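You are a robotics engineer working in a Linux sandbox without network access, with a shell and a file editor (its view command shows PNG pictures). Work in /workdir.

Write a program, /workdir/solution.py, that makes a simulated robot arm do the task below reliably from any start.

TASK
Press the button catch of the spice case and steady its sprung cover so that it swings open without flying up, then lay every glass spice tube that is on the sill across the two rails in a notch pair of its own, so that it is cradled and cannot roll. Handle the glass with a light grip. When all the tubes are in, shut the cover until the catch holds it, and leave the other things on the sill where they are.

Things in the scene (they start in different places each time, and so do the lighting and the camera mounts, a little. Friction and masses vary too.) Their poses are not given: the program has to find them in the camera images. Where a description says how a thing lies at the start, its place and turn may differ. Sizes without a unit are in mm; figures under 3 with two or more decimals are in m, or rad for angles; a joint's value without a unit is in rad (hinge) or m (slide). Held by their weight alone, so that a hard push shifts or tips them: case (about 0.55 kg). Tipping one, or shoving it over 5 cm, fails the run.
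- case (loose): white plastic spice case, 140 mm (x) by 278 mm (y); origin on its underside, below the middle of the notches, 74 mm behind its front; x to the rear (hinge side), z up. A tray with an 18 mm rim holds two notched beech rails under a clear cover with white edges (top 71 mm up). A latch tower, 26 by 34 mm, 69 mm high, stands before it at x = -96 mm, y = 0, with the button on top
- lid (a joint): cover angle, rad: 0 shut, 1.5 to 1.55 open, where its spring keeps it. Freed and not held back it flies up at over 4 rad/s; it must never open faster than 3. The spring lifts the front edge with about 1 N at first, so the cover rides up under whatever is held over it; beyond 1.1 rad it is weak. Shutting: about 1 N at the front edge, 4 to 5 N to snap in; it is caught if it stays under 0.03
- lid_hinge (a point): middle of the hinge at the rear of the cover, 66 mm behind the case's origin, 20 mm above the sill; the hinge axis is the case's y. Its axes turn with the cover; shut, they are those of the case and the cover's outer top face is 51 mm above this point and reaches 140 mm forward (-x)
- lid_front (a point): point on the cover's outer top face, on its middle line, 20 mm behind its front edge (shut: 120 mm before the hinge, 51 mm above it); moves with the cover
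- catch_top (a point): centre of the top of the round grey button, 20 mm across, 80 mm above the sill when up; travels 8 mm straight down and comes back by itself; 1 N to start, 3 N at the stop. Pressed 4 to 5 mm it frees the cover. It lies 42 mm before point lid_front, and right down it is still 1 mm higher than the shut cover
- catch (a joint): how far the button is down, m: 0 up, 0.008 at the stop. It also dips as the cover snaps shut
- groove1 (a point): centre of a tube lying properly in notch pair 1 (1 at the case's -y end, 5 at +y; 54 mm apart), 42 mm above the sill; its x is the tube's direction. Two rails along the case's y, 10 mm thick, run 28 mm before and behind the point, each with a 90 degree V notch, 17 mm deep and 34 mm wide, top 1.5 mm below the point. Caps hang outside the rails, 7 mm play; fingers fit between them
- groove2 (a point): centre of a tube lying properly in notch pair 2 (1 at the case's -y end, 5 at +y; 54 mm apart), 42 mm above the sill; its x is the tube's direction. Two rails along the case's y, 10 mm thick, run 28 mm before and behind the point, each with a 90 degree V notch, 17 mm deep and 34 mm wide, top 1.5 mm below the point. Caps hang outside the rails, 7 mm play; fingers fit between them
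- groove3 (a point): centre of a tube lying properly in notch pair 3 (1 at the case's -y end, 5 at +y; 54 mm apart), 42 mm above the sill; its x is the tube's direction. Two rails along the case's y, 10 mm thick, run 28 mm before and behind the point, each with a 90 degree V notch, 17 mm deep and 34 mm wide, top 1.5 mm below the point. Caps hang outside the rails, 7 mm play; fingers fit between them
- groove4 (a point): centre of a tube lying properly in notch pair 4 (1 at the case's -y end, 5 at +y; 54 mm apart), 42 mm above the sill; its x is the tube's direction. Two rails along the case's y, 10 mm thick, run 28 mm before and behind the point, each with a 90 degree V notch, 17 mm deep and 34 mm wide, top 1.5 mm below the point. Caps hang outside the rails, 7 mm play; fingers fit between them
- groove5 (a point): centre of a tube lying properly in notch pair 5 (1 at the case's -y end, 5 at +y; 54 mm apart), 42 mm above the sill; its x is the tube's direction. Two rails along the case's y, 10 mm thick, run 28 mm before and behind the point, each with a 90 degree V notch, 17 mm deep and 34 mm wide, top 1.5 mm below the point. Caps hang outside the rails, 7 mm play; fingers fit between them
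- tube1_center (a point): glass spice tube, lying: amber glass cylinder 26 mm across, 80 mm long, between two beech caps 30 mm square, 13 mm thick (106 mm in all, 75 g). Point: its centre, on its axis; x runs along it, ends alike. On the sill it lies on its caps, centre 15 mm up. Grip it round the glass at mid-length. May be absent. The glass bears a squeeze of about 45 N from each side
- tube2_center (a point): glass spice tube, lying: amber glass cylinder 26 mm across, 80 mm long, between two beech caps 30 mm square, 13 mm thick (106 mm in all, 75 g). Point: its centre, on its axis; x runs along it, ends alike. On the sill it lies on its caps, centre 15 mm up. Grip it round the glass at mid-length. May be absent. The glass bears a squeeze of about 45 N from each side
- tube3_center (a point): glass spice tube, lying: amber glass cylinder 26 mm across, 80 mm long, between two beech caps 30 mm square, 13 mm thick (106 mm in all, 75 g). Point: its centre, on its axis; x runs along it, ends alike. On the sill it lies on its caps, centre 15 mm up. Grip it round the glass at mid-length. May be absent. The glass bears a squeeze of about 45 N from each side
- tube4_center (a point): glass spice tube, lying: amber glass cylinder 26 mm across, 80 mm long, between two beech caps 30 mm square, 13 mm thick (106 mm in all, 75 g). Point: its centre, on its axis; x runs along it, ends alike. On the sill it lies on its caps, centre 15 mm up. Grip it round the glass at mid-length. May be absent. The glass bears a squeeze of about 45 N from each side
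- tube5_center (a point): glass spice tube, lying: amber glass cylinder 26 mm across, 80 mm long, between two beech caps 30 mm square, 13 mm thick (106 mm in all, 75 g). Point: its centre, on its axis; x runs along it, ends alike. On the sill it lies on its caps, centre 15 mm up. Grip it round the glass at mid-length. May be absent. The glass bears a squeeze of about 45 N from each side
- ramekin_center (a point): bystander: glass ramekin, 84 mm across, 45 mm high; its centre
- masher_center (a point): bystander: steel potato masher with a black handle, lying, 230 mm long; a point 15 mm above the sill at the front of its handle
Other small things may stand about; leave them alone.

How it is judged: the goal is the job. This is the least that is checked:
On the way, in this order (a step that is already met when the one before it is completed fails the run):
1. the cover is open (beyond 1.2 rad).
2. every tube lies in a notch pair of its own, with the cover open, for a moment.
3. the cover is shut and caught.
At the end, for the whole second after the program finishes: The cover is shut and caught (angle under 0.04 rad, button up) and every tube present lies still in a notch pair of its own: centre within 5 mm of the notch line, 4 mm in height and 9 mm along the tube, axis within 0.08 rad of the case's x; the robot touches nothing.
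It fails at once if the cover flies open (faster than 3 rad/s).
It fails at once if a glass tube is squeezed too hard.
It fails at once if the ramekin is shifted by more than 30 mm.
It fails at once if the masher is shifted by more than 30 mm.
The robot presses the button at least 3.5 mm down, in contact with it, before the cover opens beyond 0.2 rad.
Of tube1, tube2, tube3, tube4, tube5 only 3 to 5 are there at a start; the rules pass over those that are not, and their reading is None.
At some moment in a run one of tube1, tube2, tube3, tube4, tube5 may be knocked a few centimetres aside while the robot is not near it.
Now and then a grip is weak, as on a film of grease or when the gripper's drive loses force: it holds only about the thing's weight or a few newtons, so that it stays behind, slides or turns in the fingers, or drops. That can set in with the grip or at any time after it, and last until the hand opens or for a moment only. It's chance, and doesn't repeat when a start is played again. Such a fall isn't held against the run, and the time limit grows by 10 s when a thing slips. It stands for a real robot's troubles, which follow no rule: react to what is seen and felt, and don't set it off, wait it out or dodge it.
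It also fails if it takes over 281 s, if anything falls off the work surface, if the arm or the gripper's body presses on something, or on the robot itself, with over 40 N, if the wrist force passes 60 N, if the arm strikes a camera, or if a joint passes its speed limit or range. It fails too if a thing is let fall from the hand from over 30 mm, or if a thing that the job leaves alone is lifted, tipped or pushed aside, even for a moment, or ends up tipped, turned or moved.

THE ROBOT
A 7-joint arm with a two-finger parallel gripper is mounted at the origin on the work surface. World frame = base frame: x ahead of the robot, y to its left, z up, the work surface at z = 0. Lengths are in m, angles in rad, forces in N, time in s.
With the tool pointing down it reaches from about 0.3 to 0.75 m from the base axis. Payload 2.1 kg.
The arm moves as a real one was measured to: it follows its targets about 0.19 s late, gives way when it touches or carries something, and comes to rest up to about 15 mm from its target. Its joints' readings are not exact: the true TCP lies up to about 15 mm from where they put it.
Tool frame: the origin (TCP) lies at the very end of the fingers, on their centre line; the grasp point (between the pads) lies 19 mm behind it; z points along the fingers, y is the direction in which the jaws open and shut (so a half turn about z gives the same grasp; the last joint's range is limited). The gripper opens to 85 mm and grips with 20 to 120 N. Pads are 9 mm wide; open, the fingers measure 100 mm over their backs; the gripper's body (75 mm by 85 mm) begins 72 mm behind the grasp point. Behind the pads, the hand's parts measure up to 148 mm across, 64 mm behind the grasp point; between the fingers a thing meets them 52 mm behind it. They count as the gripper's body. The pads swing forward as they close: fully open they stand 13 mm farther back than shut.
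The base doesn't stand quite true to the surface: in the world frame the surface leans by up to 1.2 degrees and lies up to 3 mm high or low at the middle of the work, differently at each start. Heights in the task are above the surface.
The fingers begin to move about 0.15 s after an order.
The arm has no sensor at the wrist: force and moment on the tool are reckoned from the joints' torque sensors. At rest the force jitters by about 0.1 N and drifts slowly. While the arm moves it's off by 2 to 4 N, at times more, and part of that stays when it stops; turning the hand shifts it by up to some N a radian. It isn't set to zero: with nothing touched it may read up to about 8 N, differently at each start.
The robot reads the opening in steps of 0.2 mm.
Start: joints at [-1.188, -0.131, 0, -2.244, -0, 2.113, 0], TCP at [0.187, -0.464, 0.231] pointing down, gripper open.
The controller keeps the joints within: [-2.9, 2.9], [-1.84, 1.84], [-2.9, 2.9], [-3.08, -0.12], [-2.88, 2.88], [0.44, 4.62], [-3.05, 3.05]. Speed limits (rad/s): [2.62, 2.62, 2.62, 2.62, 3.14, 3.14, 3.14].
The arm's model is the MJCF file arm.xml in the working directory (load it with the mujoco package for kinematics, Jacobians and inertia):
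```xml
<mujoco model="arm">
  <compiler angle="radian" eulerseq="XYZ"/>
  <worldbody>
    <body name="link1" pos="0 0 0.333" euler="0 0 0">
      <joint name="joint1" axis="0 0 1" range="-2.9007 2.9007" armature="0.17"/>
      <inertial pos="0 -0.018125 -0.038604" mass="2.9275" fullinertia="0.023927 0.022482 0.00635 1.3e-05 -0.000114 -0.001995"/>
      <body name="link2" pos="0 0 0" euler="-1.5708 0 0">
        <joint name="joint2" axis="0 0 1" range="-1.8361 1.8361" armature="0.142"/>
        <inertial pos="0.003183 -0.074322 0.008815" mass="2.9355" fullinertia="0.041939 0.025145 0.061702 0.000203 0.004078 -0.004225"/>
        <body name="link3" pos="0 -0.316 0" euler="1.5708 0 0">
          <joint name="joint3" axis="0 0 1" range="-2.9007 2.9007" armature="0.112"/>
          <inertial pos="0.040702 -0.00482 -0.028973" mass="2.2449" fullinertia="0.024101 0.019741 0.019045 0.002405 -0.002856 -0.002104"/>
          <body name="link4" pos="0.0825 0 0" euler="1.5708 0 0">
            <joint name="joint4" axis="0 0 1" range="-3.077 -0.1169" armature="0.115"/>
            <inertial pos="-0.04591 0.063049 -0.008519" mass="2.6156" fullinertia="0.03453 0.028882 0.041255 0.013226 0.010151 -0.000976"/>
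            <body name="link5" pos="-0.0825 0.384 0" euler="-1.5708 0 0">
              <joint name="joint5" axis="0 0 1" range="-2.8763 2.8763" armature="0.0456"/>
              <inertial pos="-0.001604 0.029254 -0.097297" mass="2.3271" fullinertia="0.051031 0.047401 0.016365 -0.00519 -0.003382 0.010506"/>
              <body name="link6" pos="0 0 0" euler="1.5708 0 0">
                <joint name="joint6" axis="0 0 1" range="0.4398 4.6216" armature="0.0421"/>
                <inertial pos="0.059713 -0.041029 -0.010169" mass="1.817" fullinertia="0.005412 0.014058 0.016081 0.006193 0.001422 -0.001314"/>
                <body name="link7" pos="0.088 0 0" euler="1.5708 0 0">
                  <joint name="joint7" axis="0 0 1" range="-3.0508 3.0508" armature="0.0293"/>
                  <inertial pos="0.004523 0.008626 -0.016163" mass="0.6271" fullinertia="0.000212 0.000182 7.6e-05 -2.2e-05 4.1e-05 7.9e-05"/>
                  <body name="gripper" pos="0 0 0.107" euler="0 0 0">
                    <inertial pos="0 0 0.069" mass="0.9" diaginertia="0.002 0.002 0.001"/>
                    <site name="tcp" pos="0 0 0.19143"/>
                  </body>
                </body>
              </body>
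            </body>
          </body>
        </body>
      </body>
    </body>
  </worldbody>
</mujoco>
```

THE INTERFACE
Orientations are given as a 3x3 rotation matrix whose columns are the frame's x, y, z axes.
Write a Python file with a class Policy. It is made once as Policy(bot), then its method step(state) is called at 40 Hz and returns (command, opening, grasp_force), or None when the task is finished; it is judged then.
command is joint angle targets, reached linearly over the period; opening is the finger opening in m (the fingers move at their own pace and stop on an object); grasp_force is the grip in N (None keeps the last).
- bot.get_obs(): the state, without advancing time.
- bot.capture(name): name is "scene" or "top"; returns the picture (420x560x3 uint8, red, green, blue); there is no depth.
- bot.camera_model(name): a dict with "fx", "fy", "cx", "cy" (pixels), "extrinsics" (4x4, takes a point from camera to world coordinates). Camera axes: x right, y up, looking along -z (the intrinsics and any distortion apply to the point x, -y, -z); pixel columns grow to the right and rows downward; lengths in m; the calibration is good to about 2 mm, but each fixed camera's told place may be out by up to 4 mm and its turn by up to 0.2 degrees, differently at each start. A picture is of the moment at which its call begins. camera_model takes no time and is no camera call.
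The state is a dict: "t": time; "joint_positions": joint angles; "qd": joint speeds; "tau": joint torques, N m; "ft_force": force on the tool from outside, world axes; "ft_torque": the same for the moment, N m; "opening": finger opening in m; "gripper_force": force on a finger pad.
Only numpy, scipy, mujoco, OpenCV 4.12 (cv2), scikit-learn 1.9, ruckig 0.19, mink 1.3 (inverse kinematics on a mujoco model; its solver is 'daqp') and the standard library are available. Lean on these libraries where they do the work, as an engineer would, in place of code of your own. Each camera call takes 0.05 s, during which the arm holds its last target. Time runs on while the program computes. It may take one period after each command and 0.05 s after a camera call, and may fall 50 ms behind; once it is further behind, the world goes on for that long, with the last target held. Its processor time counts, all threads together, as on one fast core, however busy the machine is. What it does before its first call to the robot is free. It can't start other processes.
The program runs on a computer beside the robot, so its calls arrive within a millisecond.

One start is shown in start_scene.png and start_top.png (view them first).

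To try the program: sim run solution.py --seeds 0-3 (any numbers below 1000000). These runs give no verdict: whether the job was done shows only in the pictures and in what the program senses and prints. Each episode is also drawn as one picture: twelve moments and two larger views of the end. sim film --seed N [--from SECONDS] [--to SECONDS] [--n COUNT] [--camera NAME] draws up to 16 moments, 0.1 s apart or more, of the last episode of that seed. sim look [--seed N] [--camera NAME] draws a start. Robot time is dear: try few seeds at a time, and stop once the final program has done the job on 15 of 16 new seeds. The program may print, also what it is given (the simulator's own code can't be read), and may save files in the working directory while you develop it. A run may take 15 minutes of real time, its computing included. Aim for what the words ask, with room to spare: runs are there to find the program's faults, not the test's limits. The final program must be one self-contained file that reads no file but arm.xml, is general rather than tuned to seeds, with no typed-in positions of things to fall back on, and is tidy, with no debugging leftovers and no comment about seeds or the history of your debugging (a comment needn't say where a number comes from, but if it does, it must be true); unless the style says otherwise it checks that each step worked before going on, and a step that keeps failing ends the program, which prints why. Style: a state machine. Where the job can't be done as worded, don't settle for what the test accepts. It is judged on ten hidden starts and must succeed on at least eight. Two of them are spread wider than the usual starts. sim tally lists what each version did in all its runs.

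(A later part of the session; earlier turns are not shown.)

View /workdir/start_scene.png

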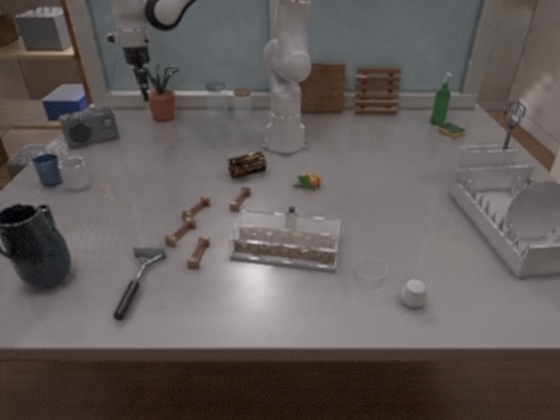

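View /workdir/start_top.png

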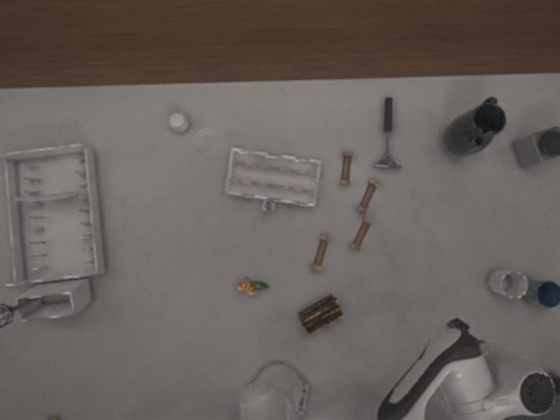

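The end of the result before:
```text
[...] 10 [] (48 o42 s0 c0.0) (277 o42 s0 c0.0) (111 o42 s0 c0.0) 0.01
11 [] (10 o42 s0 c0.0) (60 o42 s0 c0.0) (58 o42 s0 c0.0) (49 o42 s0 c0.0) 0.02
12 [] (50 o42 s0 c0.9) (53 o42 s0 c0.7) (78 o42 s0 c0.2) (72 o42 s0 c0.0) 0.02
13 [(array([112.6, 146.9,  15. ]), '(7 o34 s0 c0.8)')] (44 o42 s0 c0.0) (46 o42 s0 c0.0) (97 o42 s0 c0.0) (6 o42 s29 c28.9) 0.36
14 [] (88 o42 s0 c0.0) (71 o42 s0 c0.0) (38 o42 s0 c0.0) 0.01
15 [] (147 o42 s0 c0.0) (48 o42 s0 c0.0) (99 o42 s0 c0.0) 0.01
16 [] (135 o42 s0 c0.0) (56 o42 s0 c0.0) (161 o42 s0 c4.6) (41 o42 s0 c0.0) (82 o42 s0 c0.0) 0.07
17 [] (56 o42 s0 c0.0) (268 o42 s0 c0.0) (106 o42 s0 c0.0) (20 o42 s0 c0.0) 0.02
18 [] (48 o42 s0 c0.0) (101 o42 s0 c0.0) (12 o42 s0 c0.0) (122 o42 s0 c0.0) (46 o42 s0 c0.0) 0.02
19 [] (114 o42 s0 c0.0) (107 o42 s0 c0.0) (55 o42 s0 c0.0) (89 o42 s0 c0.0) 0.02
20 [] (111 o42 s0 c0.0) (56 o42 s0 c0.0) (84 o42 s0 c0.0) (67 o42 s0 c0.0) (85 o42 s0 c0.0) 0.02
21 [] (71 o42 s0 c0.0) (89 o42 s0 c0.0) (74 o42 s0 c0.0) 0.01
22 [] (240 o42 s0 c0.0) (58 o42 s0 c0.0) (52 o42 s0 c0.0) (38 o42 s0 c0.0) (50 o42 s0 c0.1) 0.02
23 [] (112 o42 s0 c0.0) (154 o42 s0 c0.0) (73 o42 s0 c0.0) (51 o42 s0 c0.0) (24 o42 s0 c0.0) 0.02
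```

```bash
cd /workdir && ls && wc -l solution.py && sim tally | tail -30 && time sim run solution.py --seeds 2000-2003
```

```bash
cd /workdir && sed -n 1,700p solution.py
```

```text
all.log
arm.xml
cap.log
cap.py
data
dev.py
devtail.py
devtail0.py
devtail_inject.py
e1.py
e10.py
e11.py
e2.py
e3.py
e4.py
e5.py
e6.py
e7.py
e8.py
e9.py
ed.py
fly.py
go.sh
hand.py
hand2.py
hand3.py
id2.py
id3.py
ident.py
last.log
part1.py
part2.py
pics
pl.py
plot.py
probe.py
probe2.py
runs
sh.py
solution.py
start_scene.png
start_top.png
t1.py
t2.py
t3.py
t4.py
t5.py
t6.py
t7.py
t8.py
tune.py
tune2.py
v.py
v12.py
1355 solution.py
versions 1-2: 26 runs
version 3, probe.py: 1 runs, on seeds 3; peak wrist force 1 N, highest fall 0 mm, largest shift of a thing to be left alone 0 mm
version 4, probe2.py: 2 runs, on seeds 1,6; peak wrist force 9 N, highest fall 0 mm, largest shift of a thing to be left alone 0 mm
version 5, dev.py: 1 runs, on seeds 3; peak wrist force 14 N, highest fall 0 mm, largest shift of a thing to be left alone 22 mm
version 6, dev.py: 3 runs, on seeds 12-13,15; peak wrist force 17 N, highest fall 0 mm, largest shift of a thing to be left alone 0 mm
version 7, dev.py: 4 runs, on seeds 1,5,12,15; peak wrist force 14 N, highest fall 0 mm, largest shift of a thing to be left alone 0 mm
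version 8, dev.py: 3 runs, on seeds 6-7,9; peak wrist force 15 N, highest fall 144 mm, largest shift of a thing to be left alone 29 mm
version 9, dev.py: 2 runs, on seeds 1,6; peak wrist force 14 N, highest fall 57 mm, largest shift of a thing to be left alone 0 mm
version 10, fly.py: 1 runs, on seeds 6; peak wrist force 4 N, highest fall 0 mm, largest shift of a thing to be left alone 0 mm
version 11, dev.py: 3 runs, on seeds 10,16,18; peak wrist force 12 N, highest fall 0 mm, largest shift of a thing to be left alone 0 mm
version 12, solution.py: 10 runs, on seeds 1000-1009; peak wrist force 21 N, highest fall 21 mm, largest shift of a thing to be left alone 0 mm
version 13, dev.py: 1 runs, on seeds 1009; peak wrist force 21 N, highest fall 0 mm, largest shift of a thing to be left alone 0 mm
version 14, dev.py: 1 runs, on seeds 1009; peak wrist force 14 N, highest fall 0 mm, largest shift of a thing to be left alone 0 mm
The program as it stands hasn't run.
seed 2000: ran (122.75 s, 4.58 s of it while the program computed)
  peaks (forces smoothed over 0.04 s; joint_speed as a share of its limit): {'wrist_N': 14.02, 'joint_speed': 0.6}
  printed:
    Done: 3 tubes lie in their notches and the cover is shut.
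seed 2001: ran (119.5 s, 4.65 s of it while the program computed)
  peaks (forces smoothed over 0.04 s; joint_speed as a share of its limit): {'wrist_N': 13.12, 'joint_speed': 0.6}
  printed:
    Done: 3 tubes lie in their notches and the cover is shut.
seed 2002: ran (143.22 s, 5.53 s of it while the program computed)
  peaks (forces smoothed over 0.04 s; joint_speed as a share of its limit): {'wrist_N': 13.95, 'joint_speed': 0.6}
  printed:
    Done: 4 tubes lie in their notches and the cover is shut.
seed 2003: ran (141.87 s, 5.52 s of it while the program computed)
  peaks (forces smoothed over 0.04 s; joint_speed as a share of its limit): {'wrist_N': 13.13, 'joint_speed': 0.6}
  printed:
    Done: 4 tubes lie in their notches and the cover is shut.
seed 2000 drawn, picture: /workdir/pics/film_62_2000.png
seed 2001 drawn, picture: /workdir/pics/film_62_2001.png
seed 2002 drawn, picture: /workdir/pics/film_62_2002.png
seed 2003 drawn, picture: /workdir/pics/film_62_2003.png
4 run

real	3m22.871s
user	0m0.026s
sys	0m0.008s
```

```text
"""Open the spice case, lay the glass tubes in its notches and shut it again.

A state machine (see Policy) on top of three layers: model-based vision on the two fixed
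cameras, a hand-eye calibration made at the start of each run, and a joint tracking loop.
Units are m, rad, N and s.
"""
from collections import Counter
from dataclasses import dataclass
from functools import cached_property
from itertools import product

import cv2
import mink
import mujoco
import numpy as np
from scipy import ndimage
from scipy.optimize import least_squares
from scipy.spatial.transform import Rotation

cv2.setNumThreads(1)

DT = 0.025
UP = np.array([0.0, 0.0, 1.0])
CAMERAS = ("top", "scene")

# The case, in its own frame.
NOTCH_Y = 0.054 * np.arange(-2, 3)
GROOVE_Z = 0.042
RAIL_X, RAIL_HALF_THICK, RAIL_HALF_LENGTH, RAIL_TOP = 0.028, 0.005, 0.131, 0.0405
NOTCH_DEPTH = 0.017
CASE_FRONT, CASE_REAR, CASE_HALF_WIDTH = -0.074, 0.066, 0.139
RIM_TOP, RIM_THICK, TRAY_FLOOR = 0.018, 0.004, 0.004
HINGE = np.array([0.066, 0.0, 0.020])
COVER_HEIGHT, COVER_REACH, COVER_OPEN = 0.051, 0.140, 1.525
BUTTON = np.array([-0.096, 0.0, 0.080])

# A tube.
GLASS_RADIUS, GLASS_HALF, CAP_HALF, TUBE_HALF = 0.013, 0.040, 0.015, 0.053
FEWEST_TUBES = 3

# The dark parts of one half of the open hand: half thickness and (y, z) outline in the
# tool frame, in mm, fitted to pictures of it.
HAND_PARTS = (
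    (8.7, ((0, -145.9), (34, -144.9), (41.3, -122.8), (21.7, -96.4), (12.4, -90.7), (0, -93.2))),
    (4.1, ((37, -130), (63, -134.2), (65.4, -121.8), (55.2, -112), (38.8, -127.9))),
    (11.7, ((56.7, -134.3), (66.5, -132.9), (73.2, -80.9), (61.8, -82.4))),
    (15.7, ((6.9, -115.9), (16.5, -127.1), (49.2, -83.2), (42.1, -79.2))),
    (9.7, ((42.1, -81.8), (73.3, -84.8), (72.2, -78.5), (54.1, -72.9), (44.5, -70.1))),
    (7.3, ((48.7, -75), (55.5, -74.6), (54.2, -38.9), (46.4, -37.7))),
)
HAND_MARK = np.array([0.0, 0.0, -0.09])


# ---------------------------------------------------------------------------- geometry

def turn(yaw, pitch=0.0):
    """Frame whose x axis has this heading and rises by pitch."""
    c, s, cp, sp = np.cos(yaw), np.sin(yaw), np.cos(pitch), np.sin(pitch)
    return np.array([[c * cp, -s, -c * sp], [s * cp, c, -s * sp], [sp, 0.0, cp]])


def fold(angle):
    """The angle modulo a half turn, in [-pi/2, pi/2)."""
    return (angle + np.pi / 2) % np.pi - np.pi / 2


def box(xs, ys, zs):
    return np.array([(x, y, z) for x in xs for y in ys for z in zs])


def cylinder(radius, ends):
    """Corner points of a cylinder about z."""
    angles = np.arange(16) * np.pi / 8
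    return np.array([(radius * np.cos(a), radius * np.sin(a), z) for a in angles for z in ends])


def rail_teeth():
    """The two rails as convex pieces, each reaching from one notch bottom to the next."""
    bottom = RAIL_TOP - NOTCH_DEPTH
    cuts = [-RAIL_HALF_LENGTH, *NOTCH_Y, RAIL_HALF_LENGTH]
    teeth = []
    for x in (-RAIL_X, RAIL_X):
        xs = (x - RAIL_HALF_THICK, x + RAIL_HALF_THICK)
        for i in range(6):
            low, high = cuts[i], cuts[i + 1]
            top = (low + NOTCH_DEPTH * (i > 0), high - NOTCH_DEPTH * (i < 5))
            teeth.append(np.vstack([box(xs, (low, high), (TRAY_FLOOR, bottom)),
                                    box(xs, top, (RAIL_TOP,))]))
    return teeth


def cover_point(reach, angle, height=COVER_HEIGHT, y=0.0):
    """Case coordinates of the cover's point that, shut, lies before and above the hinge."""
    c, s = np.cos(angle), np.sin(angle)
    return HINGE + (height * s - reach * c, y, height * c + reach * s)


RAILS = rail_teeth()
TRAY = box((CASE_FRONT, CASE_REAR), (-CASE_HALF_WIDTH, CASE_HALF_WIDTH), (0, RIM_TOP))
COVER_SIDE_EDGES = [box((CASE_FRONT, CASE_REAR), (s * 0.133, s * CASE_HALF_WIDTH), (0.065, 0.071)) for s in (-1, 1)]
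COVER_REAR_EDGE = box((0.062, CASE_REAR), (-CASE_HALF_WIDTH, CASE_HALF_WIDTH), (0.067, 0.071))
GLASS = cylinder(GLASS_RADIUS, (-GLASS_HALF, GLASS_HALF))[:, ::-1]
CAPS = [box((s * GLASS_HALF, s * TUBE_HALF), (-CAP_HALF, CAP_HALF), (-CAP_HALF, CAP_HALF))
        for s in (-1, 1)]
LINKAGE = [1e-3 * np.array([(x, side * y, z) for y, z in outline for x in (-half, half)])
           for half, outline in HAND_PARTS for side in (-1, 1)]
HAND_BASE = cylinder(0.036, (-0.192, -0.146))
HOLDING_FINGERS = [box((-0.006, 0.006), (s * 0.012, s * 0.025), (-0.06, 0)) for s in (-1, 1)]
WRIST = cylinder(0.055, (-0.33, -0.195))


@dataclass
class Sill:
    """The work surface: its height under MIDDLE and its slopes along x and y."""
    plane: np.ndarray
    MIDDLE = np.array([0.5, 0.0])

    def height(self, point):
        return self.plane[0] + (point[..., :2] - self.MIDDLE) @ self.plane[1:]

    @property
    def lean(self):
        return self.plane[2], -self.plane[1]

    def frame(self, yaw):
        return Rotation.from_rotvec([*self.lean, 0]).as_matrix() @ turn(yaw)


class Case:
    def __init__(self, sill, pose):
        self.sill, self.pose = sill, np.array(pose)
        self.yaw = pose[2]
        self.origin = np.r_[pose[:2], sill.height(self.pose)]
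        self.axes = sill.frame(self.yaw)

    def world(self, local):
        return self.origin + np.asarray(local) @ self.axes.T

    def local(self, world):
        return (world - self.origin) @ self.axes

    def rails(self):
        return [self.world(tooth) for tooth in RAILS]


@dataclass(eq=False)
class Tube:
    centre: np.ndarray
    yaw: float
    pitch: float = 0.0

    def world(self, local):
        return self.centre + np.asarray(local) @ turn(self.yaw, self.pitch).T

    def axis(self):
        return self.world(np.outer(np.linspace(-TUBE_HALF, TUBE_HALF, 16), [1, 0, 0]))

    def solids(self):
        return [self.world(part) for part in (GLASS, *CAPS)]


# ------------------------------------------------------------------------------ vision

class Camera:
    def __init__(self, model, correction=np.zeros(6)):
        """correction: a shift and a rotation vector added to the told pose."""
        self.model = model
        told = np.asarray(model["extrinsics"])
        self.position = told[:3, 3] + correction[:3]
        self.axes = Rotation.from_rotvec(correction[3:]).as_matrix() @ told[:3, :3]
        self.focal = np.array([-model["fx"], model["fy"]])
        self.centre = np.array([model["cx"], model["cy"]])

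    def project(self, points):
        local = (points - self.position) @ self.axes
        return self.centre + self.focal * local[..., :2] / local[..., 2:]

    def sample(self, image, points):
        """The image's values at a two-dimensional array of world points."""
        pixels = self.project(points).astype(np.float32)
        return cv2.remap(image, pixels, None, cv2.INTER_LINEAR, borderMode=cv2.BORDER_REPLICATE)


class View:
    """A picture as brightness and as two colour ratios, which shadows hardly change."""

    def __init__(self, camera, frames):
        self.camera = camera
        rgb = np.mean(frames, axis=0, dtype=np.float32)
        self.grey = rgb.mean(axis=2)
        log = np.log(rgb + 8)
        chroma = log[..., :2] - log[..., 1:]
        middle = camera.project(np.r_[Sill.MIDDLE, 0]).astype(int)
        sill = chroma[middle[1] - 60:middle[1] + 60:3, middle[0] - 150:middle[0] + 150:3]
        self.chroma = chroma - np.median(sill, axis=(0, 1))
        self.warmth = self.chroma.sum(axis=2)

    @cached_property
    def clutter(self):
        """1 where the picture is clearly darker or lighter than the sill round about, 0 where not."""
        ground = cv2.medianBlur(self.grey.astype(np.uint8), 51).astype(np.float32)
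        return np.clip((np.abs(np.log((self.grey + 8) / (ground + 8))) - 0.1) / 0.2, 0, 1)


class Window:
    """The part of a view round some solids, in which convex solids can be drawn."""
    FINE = 6
    BLUR = 0.9

    def __init__(self, view, solids, margin):
        self.camera = view.camera
        pixels = self.camera.project(np.vstack(solids))
        size = np.array(view.grey.shape[::-1])
        self.corner = np.clip(pixels.min(axis=0).astype(int) - margin, 0, size - 8)
        end = np.clip(pixels.max(axis=0).astype(int) + margin + 1, self.corner + 8, size)
        self.slice = np.s_[self.corner[1]:end[1], self.corner[0]:end[0]]
        self.size = end - self.corner

    def draw(self, solids, shift=0.0, shades=None):
        """How much of each pixel the solids cover, blurred as by the lens."""
        canvas = np.zeros(self.size[::-1] * self.FINE, np.uint8)
        for i, solid in enumerate(solids):
            pixels = (self.camera.project(solid) + shift - self.corner + 0.5) * self.FINE - 0.5
            hull = cv2.convexHull(np.round(pixels * 16).astype(np.int32))
            cv2.fillConvexPoly(canvas, hull, 255 if shades is None else shades[i], cv2.LINE_8, 4)
        coarse = cv2.resize(canvas, tuple(self.size), interpolation=cv2.INTER_AREA)
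        return cv2.GaussianBlur(coarse.astype(np.float32) / 255, (0, 0), self.BLUR)

    def near(self, solids, pixels, shift=0.0):
        kernel = np.ones((2 * pixels + 1,) * 2, np.uint8)
        return cv2.dilate(self.draw(solids, shift), kernel) > 0.3

    def draw_tube(self, tube):
        """Cover of the visible glass and of the visible caps."""
        solids = tube.solids()
        order = np.argsort([-np.linalg.norm(s.mean(axis=0) - self.camera.position) for s in solids])
        whole = self.draw(solids)
        glass = self.draw([solids[i] for i in order], shades=[255 * int(i == 0) for i in order])
        return glass, whole - glass


def refine(residual, start, steps, rounds=6):
    """Gauss-Newton with differences wide enough to bridge the drawing's pixel steps."""
    x, steps = np.array(start, float), np.asarray(steps)
    for _ in range(rounds):
        slopes = np.array([residual(x + d) - residual(x - d) for d in np.diag(steps)]).T / 2
        move = np.clip(np.linalg.lstsq(slopes, -residual(x), rcond=None)[0], -5, 5)
        x += move * steps
        if np.abs(move).max() < 0.08:
            break
    return x


def robust_fit(residual, scales):
    """Least squares from zero that ends up ignoring outliers."""
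    x = np.zeros(len(scales))
    for loss in ("soft_l1", "cauchy"):
        x = least_squares(residual, x, loss=loss, x_scale=scales).x
    return x


def soften(error, scale):
    """Residuals whose squares add up to the Cauchy loss."""
    return np.sign(error) * np.sqrt(np.log1p((error / scale) ** 2))


def paint(layers, observed):
    """Colour the layers and a ground so as to match the pixels: colours and what is left."""
    basis = np.column_stack([*layers, np.ones(len(observed))]).astype(float)
    weight = np.ones(len(observed))
    for _ in range(2):
        weighted = basis.T * weight
        colours = np.linalg.solve(weighted @ basis + 1e-3 * np.eye(len(weighted)), weighted @ observed)
        error = observed - basis @ colours
        weight = 1 / (1 + (error ** 2).sum(axis=1) / 0.03 ** 2)
    return colours, error


def locate_hand(view, empty, position, axes):
    """Pixel of HAND_MARK, from the open hand's outline against the empty view, or None."""
    linkage = [position + part @ axes.T for part in LINKAGE]
    hand = linkage + [position + HAND_BASE @ axes.T]
    reach = 12
    window = Window(view, linkage, reach + 4)
    seen, ground = view.grey[window.slice], empty.grey[window.slice]
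    wrist = [position + WRIST @ axes.T]

    def pixels(shift):
        return window.near(linkage, 3, shift) & ~window.near(wrist, 1, shift)

    rows, columns = np.nonzero(pixels(0.0))
    cover = window.draw(hand)[rows, columns]
    shifts = np.mgrid[-reach:reach + 1, -reach:reach + 1].reshape(2, -1).T
    index = (np.clip(rows + shifts[:, 1:], 0, seen.shape[0] - 1),
             np.clip(columns + shifts[:, :1], 0, seen.shape[1] - 1))
    dark = np.minimum(np.median(seen[index][:, cover > 0.8], axis=1), 0.42 * np.median(ground))
    expected = np.sqrt(ground[index] ** 2 * (1 - cover) + dark[:, None] ** 2 * cover)
    best = np.minimum(np.abs(seen[index] - expected), 40).mean(axis=1).argmin()
    mask = pixels(shifts[best])

    def residual(x):
        alpha = window.draw(hand, x[:2])[mask]
        return soften(seen[mask] - np.sqrt((ground[mask] * x[3]) ** 2 * (1 - alpha) + x[2] ** 2 * alpha), 8)

    x = refine(residual, [*shifts[best], dark[best], 1.0], [0.3, 0.3, 3, 0.03])
    if abs(x[2]) > 0.6 * np.median(ground) or np.mean(residual(x) ** 2) > 1.6:
        return None
    return view.camera.project(position + axes @ HAND_MARK) + x[:2]


class Plan:
    """A picture resampled on a level grid over the arm's reach, to search with templates."""
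    CELL = 0.003
    POINTS = np.mgrid[0.2:0.9:CELL, -0.62:0.62:CELL].transpose(1, 2, 0)

    def __init__(self, camera, image, height):
        self.image = camera.sample(image, np.dstack([self.POINTS, np.full(self.POINTS.shape[:2], height)]))

    def search(self, regions, yaws, radius, faint):
        """Each cell's best score and yaw. regions(along, across) gives the template's warm and
        its cold regions; the score is the contrast of the least warm against the cold ones."""
        image = np.clip(self.image, 0, 0.25)
        cells = int(radius / self.CELL)
        x, y = np.mgrid[-cells:cells + 1, -cells:cells + 1] * self.CELL
        scores = []
        for yaw in yaws:
            c, s = np.cos(yaw), np.sin(yaw)
            warm, cold = ([cv2.filter2D(image, -1, np.float32(r / r.sum())) for r in group]
                          for group in regions(c * x + s * y, c * y - s * x))
            warm, cold = np.min(warm, axis=0), np.mean(cold, axis=0)
            scores.append((warm - cold) / (warm + faint))
        return np.max(scores, axis=0), yaws[np.argmax(scores, axis=0)]


def find_case(top, sill):
    """The case, by its pair of rails, or None. Its front is taken to face the robot."""
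    def regions(x, y):
        span = np.abs(y) < RAIL_HALF_LENGTH
        from_rail = np.abs(np.abs(x) - RAIL_X)
        return ([span & (np.abs(x - side * RAIL_X) < 0.005) for side in (-1, 1)],
                [span & (from_rail > 0.013) & (from_rail < 0.022)])

    plan = Plan(top.camera, top.warmth + 0.02, 0.035)
    score, yaws = plan.search(regions, np.arange(-0.9, 0.91, 0.05), 0.14, 0.1)
    cell = np.unravel_index(score.argmax(), score.shape)
    if score[cell] < 0.1:
        return None
    case = Case(sill, [*plan.POINTS[cell], yaws[cell]])
    for _ in range(3):
        case = fit_case(top, sill, case, [], False)
    return case


def fit_case(top, sill, case, tubes, cover_open):
    """Refine the case's pose on the parts of the rails that no tube or edge of the cover hides."""
    window = Window(top, case.rails(), 6)
    mask = window.near(case.rails(), 4) & ~window.near([s for t in tubes for s in t.solids()], 1)
    seen = 1 - window.draw([] if cover_open else [case.world(edge) for edge in COVER_SIDE_EDGES])[mask]
    observed = top.warmth[window.slice][mask, None]

    def residual(pose):
        error = paint([window.draw(Case(sill, pose).rails())[mask] * seen], observed)[1]
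< truncated lines 363-376 >
...elf.tray = window.draw([case.world(TRAY)])[self.mask]
        self.observed = view.chroma[window.slice][self.mask]

    def match(self, tube):
        glass, caps = (layer[self.mask] for layer in self.window.draw_tube(tube))
        bare = 1 - glass - caps
        return paint([glass, caps, self.rails * bare, self.tray * bare], self.observed)

    def residual(self, tube):
        return soften(self.match(tube)[1].ravel(), 0.03)


def support(local, others):
    """Height of the case, or of the sill beside it, at points in the case's frame."""
    x, y = local[..., 0], np.abs(local[..., 1])
    inset = np.minimum(np.minimum(x - CASE_FRONT, CASE_REAR - x), CASE_HALF_WIDTH - y)
    height = np.where(inset > RIM_THICK, TRAY_FLOOR, np.where(inset > 0, RIM_TOP, 0.0))
    from_notch = np.abs(y[..., None] - NOTCH_Y).min(axis=-1)
    rail = RAIL_TOP - np.maximum(NOTCH_DEPTH - from_notch, 0)
    height = np.where((np.abs(np.abs(x) - RAIL_X) < RAIL_HALF_THICK) & (y < RAIL_HALF_LENGTH), rail, height)
    for notch in others:
        off = local[..., 1] - NOTCH_Y[notch]
        top = GROOVE_Z + np.sqrt(np.maximum(GLASS_RADIUS ** 2 - off ** 2, 0))
        height = np.where((np.abs(off) < GLASS_RADIUS) & (np.abs(x) < TUBE_HALF), top, height)
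    return height


def rest(tube, case, filled):
    """The tube at the height and pitch at which it would lie on whatever is under it."""
    along = np.linspace(-TUBE_HALF, TUBE_HALF, 37)[:, None]
    across = np.linspace(-1, 1, 11) * 0.9 * GLASS_RADIUS
    belly = np.where(np.abs(along) > GLASS_HALF, CAP_HALF, np.sqrt(GLASS_RADIUS ** 2 - across ** 2))
    axes = turn(tube.yaw - case.yaw)
    centre = case.local(tube.centre)
    points = centre + along[..., None] * axes[:, 0] + across[:, None] * axes[:, 1]
    lowest = (support(points, filled) + belly).max(axis=1)
    slopes = np.linspace(-0.7, 0.7, 57)
    heights = (lowest - slopes[:, None] * along.T).max(axis=1)
    best = (heights + 1e-3 * np.abs(slopes)).argmin()
    return Tube(case.world([*centre[:2], heights[best]]), tube.yaw, np.arctan(slopes[best]))


def fit_tube(top, tube, others, case):
    """Refine a tube's place and heading in the top view; height and pitch are kept."""
    patch = TubePatch(top, tube, others, case)

    def posed(x):
        return Tube(np.r_[x[:2], tube.centre[2]], x[2], tube.pitch)

    return posed(refine(lambda x: patch.residual(posed(x)), [*tube.centre[:2], tube.yaw], [0.001, 0.001, 0.025]))


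def tube_guesses(top, case):
    """Warm bars of a tube's size with little that is warm beside them, best first."""
    def regions(x, y):
        body = (np.abs(x) < TUBE_HALF) & (np.abs(y) < 0.011)
        return [body & (x >= 0), body & (x <= 0)], [(np.abs(x) < 0.03) & (np.abs(np.abs(y) - 0.022) < 0.004)]

    window = Window(top, case.rails(), 6)
    rails = window.draw(case.rails())
    warmth = top.warmth.copy()
    level = np.median(warmth[window.slice][rails > 0.6] / rails[rails > 0.6])
    warmth[window.slice] -= rails * np.clip(level, 0, None)
    plan = Plan(top.camera, warmth, 0.025)
    score, yaws = plan.search(regions, np.arange(24) * np.pi / 24, 0.056, 0.05)
    peaks = np.argwhere((score > 0.2) & (score == ndimage.maximum_filter(score, 9)))
    peaks = sorted(map(tuple, peaks), key=lambda cell: -score[cell])[:20]
    return [Tube(np.r_[plan.POINTS[cell], 0.025], yaws[cell]) for cell in peaks]


def along_ray(camera, point, height):
    """The point at this height that the camera sees at the same pixel."""
    ray = point - camera.position
    return point + ray * (height - point[2]) / ray[2]


def tube_likeness(top, tube, others, case):
    """How much of the colour round it a tube there explains; 0 unless it is amber between warm caps."""
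    patch = TubePatch(top, tube, others, case)
    if patch.mask.sum() < 250:
        return 0.0
    colours, error = patch.match(tube)
    glass, caps = colours[:2] + colours[-1]
    amber = glass[0] > max(0.035, 0.8 * glass[1]) and glass[0] * caps[1] > 1.25 * glass[1] * caps[0]
    if not amber or caps.sum() < 0.35 * glass.sum():
        return 0.0
    without = paint([patch.rails, patch.tray], patch.observed)[1]
    return 1 - (error ** 2).sum() / (without ** 2).sum()


def overlap(a, b):
    lines = [tube.axis()[:, :2] for tube in (a, b)]
    return (np.linalg.norm(lines[0][:, None] - lines[1], axis=2).min(axis=1) < 0.014).mean() > 0.25


def find_tubes(top, case):
    """All tubes in the top view. Tubes that touch spoil each other's match, so the doubtful
    ones are judged again with each other's pixels left out."""
    tubes, doubtful = [], []
    for guess in tube_guesses(top, case):
        if any(overlap(guess, tube) for tube in tubes):
            continue
        tube = rest(guess, case, [])
        tube.centre = along_ray(top.camera, guess.centre, tube.centre[2])
        tube = fit_tube(top, tube, tubes, case)
        likeness = tube_likeness(top, tube, tubes, case)
        if likeness > 0.7:
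            tubes.append(tube)
        elif likeness > 0.15:
            doubtful.append((likeness, tube))
    for _, tube in sorted(doubtful, key=lambda pair: -pair[0]):
        if not any(overlap(tube, other) for other in tubes):
            tubes.append(tube)
    for needed in (0.0, 0.25, 0.38):
        for tube in list(tubes):
            others = [other for other in tubes if other is not tube]
            filled = {notch_of(other, case) for other in others} - {None}
            tube = fit_tube(top, rest(tube, case, filled), others, case)
            tubes = others + [tube] * bool(tube_likeness(top, tube, others, case) >= needed)
    return tubes


def notch_of(tube, case):
    """The notch pair that cradles the tube, or None."""
    x, y, _ = case.local(tube.centre)
    notch = int(np.abs(NOTCH_Y - y).argmin())
    cradled = abs(x) < 0.0055 and abs(y - NOTCH_Y[notch]) < 0.004 and abs(fold(tube.yaw - case.yaw)) < 0.07
    return notch if cradled else None


def sill_samples(views, case, tubes):
    """Points of the sill under the tubes and the case. Each is found by sliding the thing along
    the top camera's line of sight until it matches the scene camera's picture."""
    scene, top = views["scene"], views["top"].camera
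    offsets = np.arange(-0.016, 0.0161, 0.002)

    def best_shift(anchor, residual):
        def slid(x):
            return residual(along_ray(top, anchor, anchor[2] + x[0]) - anchor)
        start = min(offsets, key=lambda z: (slid([z]) ** 2).sum())
        return refine(slid, [start], [0.001])[0] * UP

    samples = []
    for tube in tubes:
        patch = TubePatch(scene, tube, [t for t in tubes if t is not tube], case)
        shift = best_shift(tube.centre, lambda d: patch.residual(Tube(tube.centre + d, tube.yaw)))
        samples.append(tube.centre + shift - CAP_HALF * UP)

    rails = case.rails()
    window = Window(scene, rails, 8)
    hiding = [case.world(COVER_REAR_EDGE)] + [solid for tube in tubes for solid in tube.solids()]
    mask = window.near(rails, 4) & ~window.near(hiding, 1)
    observed = scene.warmth[window.slice][mask, None]

    def rail_residual(d):
        layers = [window.draw([tooth + d for tooth in rail])[mask] for rail in (rails[:6], rails[6:])]
        return soften(paint(layers, observed)[1].ravel(), 0.03)

    samples.append(case.origin + best_shift(case.world(0.03 * UP), rail_residual))
    return np.array(samples)


def fit_sill(samples):
    def residual(plane):
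        return np.r_[(Sill(plane).height(samples) - samples[:, 2]) / 0.0015, plane / (0.008, 0.02, 0.02)]
    return Sill(robust_fit(residual, np.full(3, 0.01)))


def free_spot(top, case, near):
    """A bare patch of sill before or beside the case, close to a given point, or None."""
    grey = np.log(cv2.GaussianBlur(top.grey, (0, 0), 1) + 8)
    busy = np.abs(grey - cv2.GaussianBlur(grey, (0, 0), 4)) + 0.5 * np.abs(top.warmth)
    plan = Plan(top.camera, busy, 0.015)
    size = 2 * int(0.075 / plan.CELL) + 1
    clutter = cv2.dilate(plan.image, cv2.getStructuringElement(cv2.MORPH_ELLIPSE, (size, size)))
    local = case.local(np.dstack([plan.POINTS, np.zeros(clutter.shape)]))
    radius = np.linalg.norm(plan.POINTS, axis=2)
    beside = (np.abs(local[..., 1]) > CASE_HALF_WIDTH + 0.09) & (local[..., 0] < 0)
    allowed = (beside | (local[..., 0] < -0.19)) & (radius > 0.4) & (radius < 0.68) & (clutter < 0.09)
    if not allowed.any():
        return None
    cost = clutter + 0.1 * np.linalg.norm(plan.POINTS - near[:2], axis=2)
    spot = local[allowed][cost[allowed].argmin()]
    return case.world([*spot[:2], CAP_HALF])


def has_moved(before, now, tube):
    """Whether the tube is no longer where an earlier view of the same camera shows it."""
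    window = Window(now, tube.solids(), 4)
    mask = window.near(tube.solids(), 2)
    a, b = (view.warmth[window.slice][mask] for view in (before, now))
    return np.corrcoef(a, b)[0, 1] < 0.85


def shift_in_hand(scene, empty, expected, fingers):
    """How far the held tube has slid, sunk and turned between the pads, as the scene camera sees it."""
    def posed(x):
        return Tube(expected.world([x[0], 0, -x[1]]), expected.yaw, x[2])

    starts = list(product((-0.012, 0, 0.012), (0.003,), np.arange(-1.5, 1.6, 0.15)))
    swept = [solid for x in starts for solid in posed(x).solids()]
    window = Window(scene, swept, 6)
    mask = window.near(swept, 3) & ~window.near(fingers, 1)
    seen, behind = (view.warmth[window.slice][mask] for view in (scene, empty))
    level = max(np.percentile(seen[behind < 0.08], 93), 0.08)

    def residual(x):
        cover = window.draw(posed(x).solids())[mask]
        return np.minimum(seen / level, 1) - cover - (1 - cover) * np.minimum(behind / level, 1)

    return refine(residual, min(starts, key=lambda x: (residual(x) ** 2).sum()), [0.001, 0.001, 0.03])


# ----------------------------------------------------------------- the hand and its room

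FULL_OPEN = 0.085
PAD_THICK = 0.0075
PRESS_OPENING = 0.042       # one finger on the button, the other on the cover
GRIP_FORCE = 22.0
HELD_OPENING = 0.0245       # what the opening reads with the pads pressed on the glass
GRIP_DEPTH = 0.011          # fingertips beyond the axis of a held tube
CARRY_Z, OVER_COVER_Z = 0.100, 0.200    # fingertip heights above the sill


def tip_setback(opening):
    """How far the fingertips stand behind the TCP; each swings on a 57 mm link."""
    return 0.0567 - np.sqrt(0.057 ** 2 - (opening / 2 - 0.006) ** 2)


def tool_axes(pose):
    """A pose is (x, y, z, lean about x, lean about y, yaw); without lean it points down."""
    return Rotation.from_rotvec([pose[3], pose[4], 0]).as_matrix() @ turn(pose[5]) * (1, -1, -1)


def tip_pose(tips, yaw, opening, lean=(0.0, 0.0)):
    """The pose that has the middle between the fingertips at this point."""
    pose = np.r_[tips, lean, yaw]
    pose[:3] += tool_axes(pose)[:, 2] * tip_setback(opening)
    return pose


def raised(pose, height):
    return pose + (0, 0, height, 0, 0, 0)


def hand_points(opening, holding=False):
    """Points on the outside of the hand, and of a tube in it, in the tool frame."""
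    half, tip = opening / 2, -tip_setback(opening)
    outline = np.array([(0.0045, half + PAD_THICK, tip), (0.0045, half + PAD_THICK, tip - 0.023),
                        (0.0075, half + 0.013, tip - 0.025), (0.0075, half + 0.013, tip - 0.058),
                        (0.016, half + 0.031, tip - 0.066), (0.016, 0.068, -0.115), (0.016, 0.068, -0.135)])
    edge = np.vstack([np.linspace(a, b, 4) for a, b in zip(outline, outline[1:])])
    points = [edge * (sx, sy, 1) for sx in (-1, 1) for sy in (-1, 1)]
    points += [cylinder(0.038, (-0.145, -0.165, -0.19)), cylinder(0.055, (-0.2, -0.23))]
    if holding:
        points.append(box(np.linspace(-TUBE_HALF, TUBE_HALF, 7), (-CAP_HALF, CAP_HALF),
                          tip - GRIP_DEPTH + np.array([-CAP_HALF, CAP_HALF])))
    return np.vstack(points)


def gripping_points(opening):
    """The hand's points and those that the pads sweep through as they close on the glass."""
    sides = np.outer((-1, 1), np.linspace(CAP_HALF, opening / 2 + PAD_THICK, 5)).ravel()
    return np.vstack([hand_points(opening), box((-0.0045, 0.0045), sides, (-tip_setback(opening),))])


def box_distance(points, low, high):
    """Signed distance from points to a box whose sides lie along their axes."""
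    beyond = np.maximum(np.subtract(low, points), points - high)
    return np.linalg.norm(np.maximum(beyond, 0), axis=-1) + np.minimum(beyond.max(axis=-1), 0)


def cover_distance(local, angle):
    hinged = (local - HINGE) @ turn(0, -angle)
    return box_distance(hinged, (-COVER_REACH, -CASE_HALF_WIDTH, -0.002), (0, CASE_HALF_WIDTH, COVER_HEIGHT))


class Obstacles:
    """The case with its cover and the tubes that the hand must stay clear of."""

    def __init__(self, case, cover_open, tubes=()):
        self.case, self.tubes = case, tubes
        self.angle = COVER_OPEN if cover_open else 0.0

    @staticmethod
    def swept(poses, shape):
        return np.vstack([pose[:3] + shape @ tool_axes(pose).T for pose in poses])

    def clearance(self, poses, shape):
        points = self.swept(poses, shape)
        local = self.case.local(points)
        gaps = [cover_distance(local, self.angle),
                box_distance(local, (BUTTON[0] - 0.013, -0.017, 0), (BUTTON[0] + 0.013, 0.017, BUTTON[2]))]
        from_rim = np.abs(box_distance(local[:, :2], (CASE_FRONT, -CASE_HALF_WIDTH), (CASE_REAR, CASE_HALF_WIDTH))
                          + RIM_THICK / 2) - RIM_THICK / 2
        gaps.append(np.maximum(from_rim, local[:, 2] - RIM_TOP))
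        low = local[local[:, 2] < RAIL_TOP + 0.01]
        for margin in (0.0, 0.002, 0.004, 0.006):
            height = support(low + box((-margin, margin), (-margin, margin), (0,))[:, None], []).max(axis=0)
            gaps.append(np.maximum(low[:, 2] - height, margin - 0.002)[height > RIM_TOP])
        size = np.array([TUBE_HALF, CAP_HALF, CAP_HALF])
        gaps += [box_distance((points - t.centre) @ turn(t.yaw, t.pitch), -size, size) for t in self.tubes]
        return np.concatenate(gaps).min()

    def route(self, start, goal, shape):
        """Waypoints between two raised poses: straight, round the case's front, or over the cover."""
        def before_case(pose):
            x, y, z = self.case.local(pose[:3])
            return np.r_[self.case.world([min(x, -0.1), y, z]), pose[3:]]

        def high(pose):
            return raised(pose, max(0, OVER_COVER_Z - self.case.local(pose[:3])[2]))

        def room(poses):
            return cover_distance(self.case.local(self.swept(poses, shape)), self.angle).min()

        enough = min(0.02, room([start, goal]) - 0.002)
        for way in ([goal], [before_case(start), before_case(goal), goal]):
            if room(np.vstack([np.linspace(a, b, 20) for a, b in zip([start] + way, way)])) > enough:
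                return way
        return [high(start), high(goal), goal]


@dataclass
class Grasp:
```

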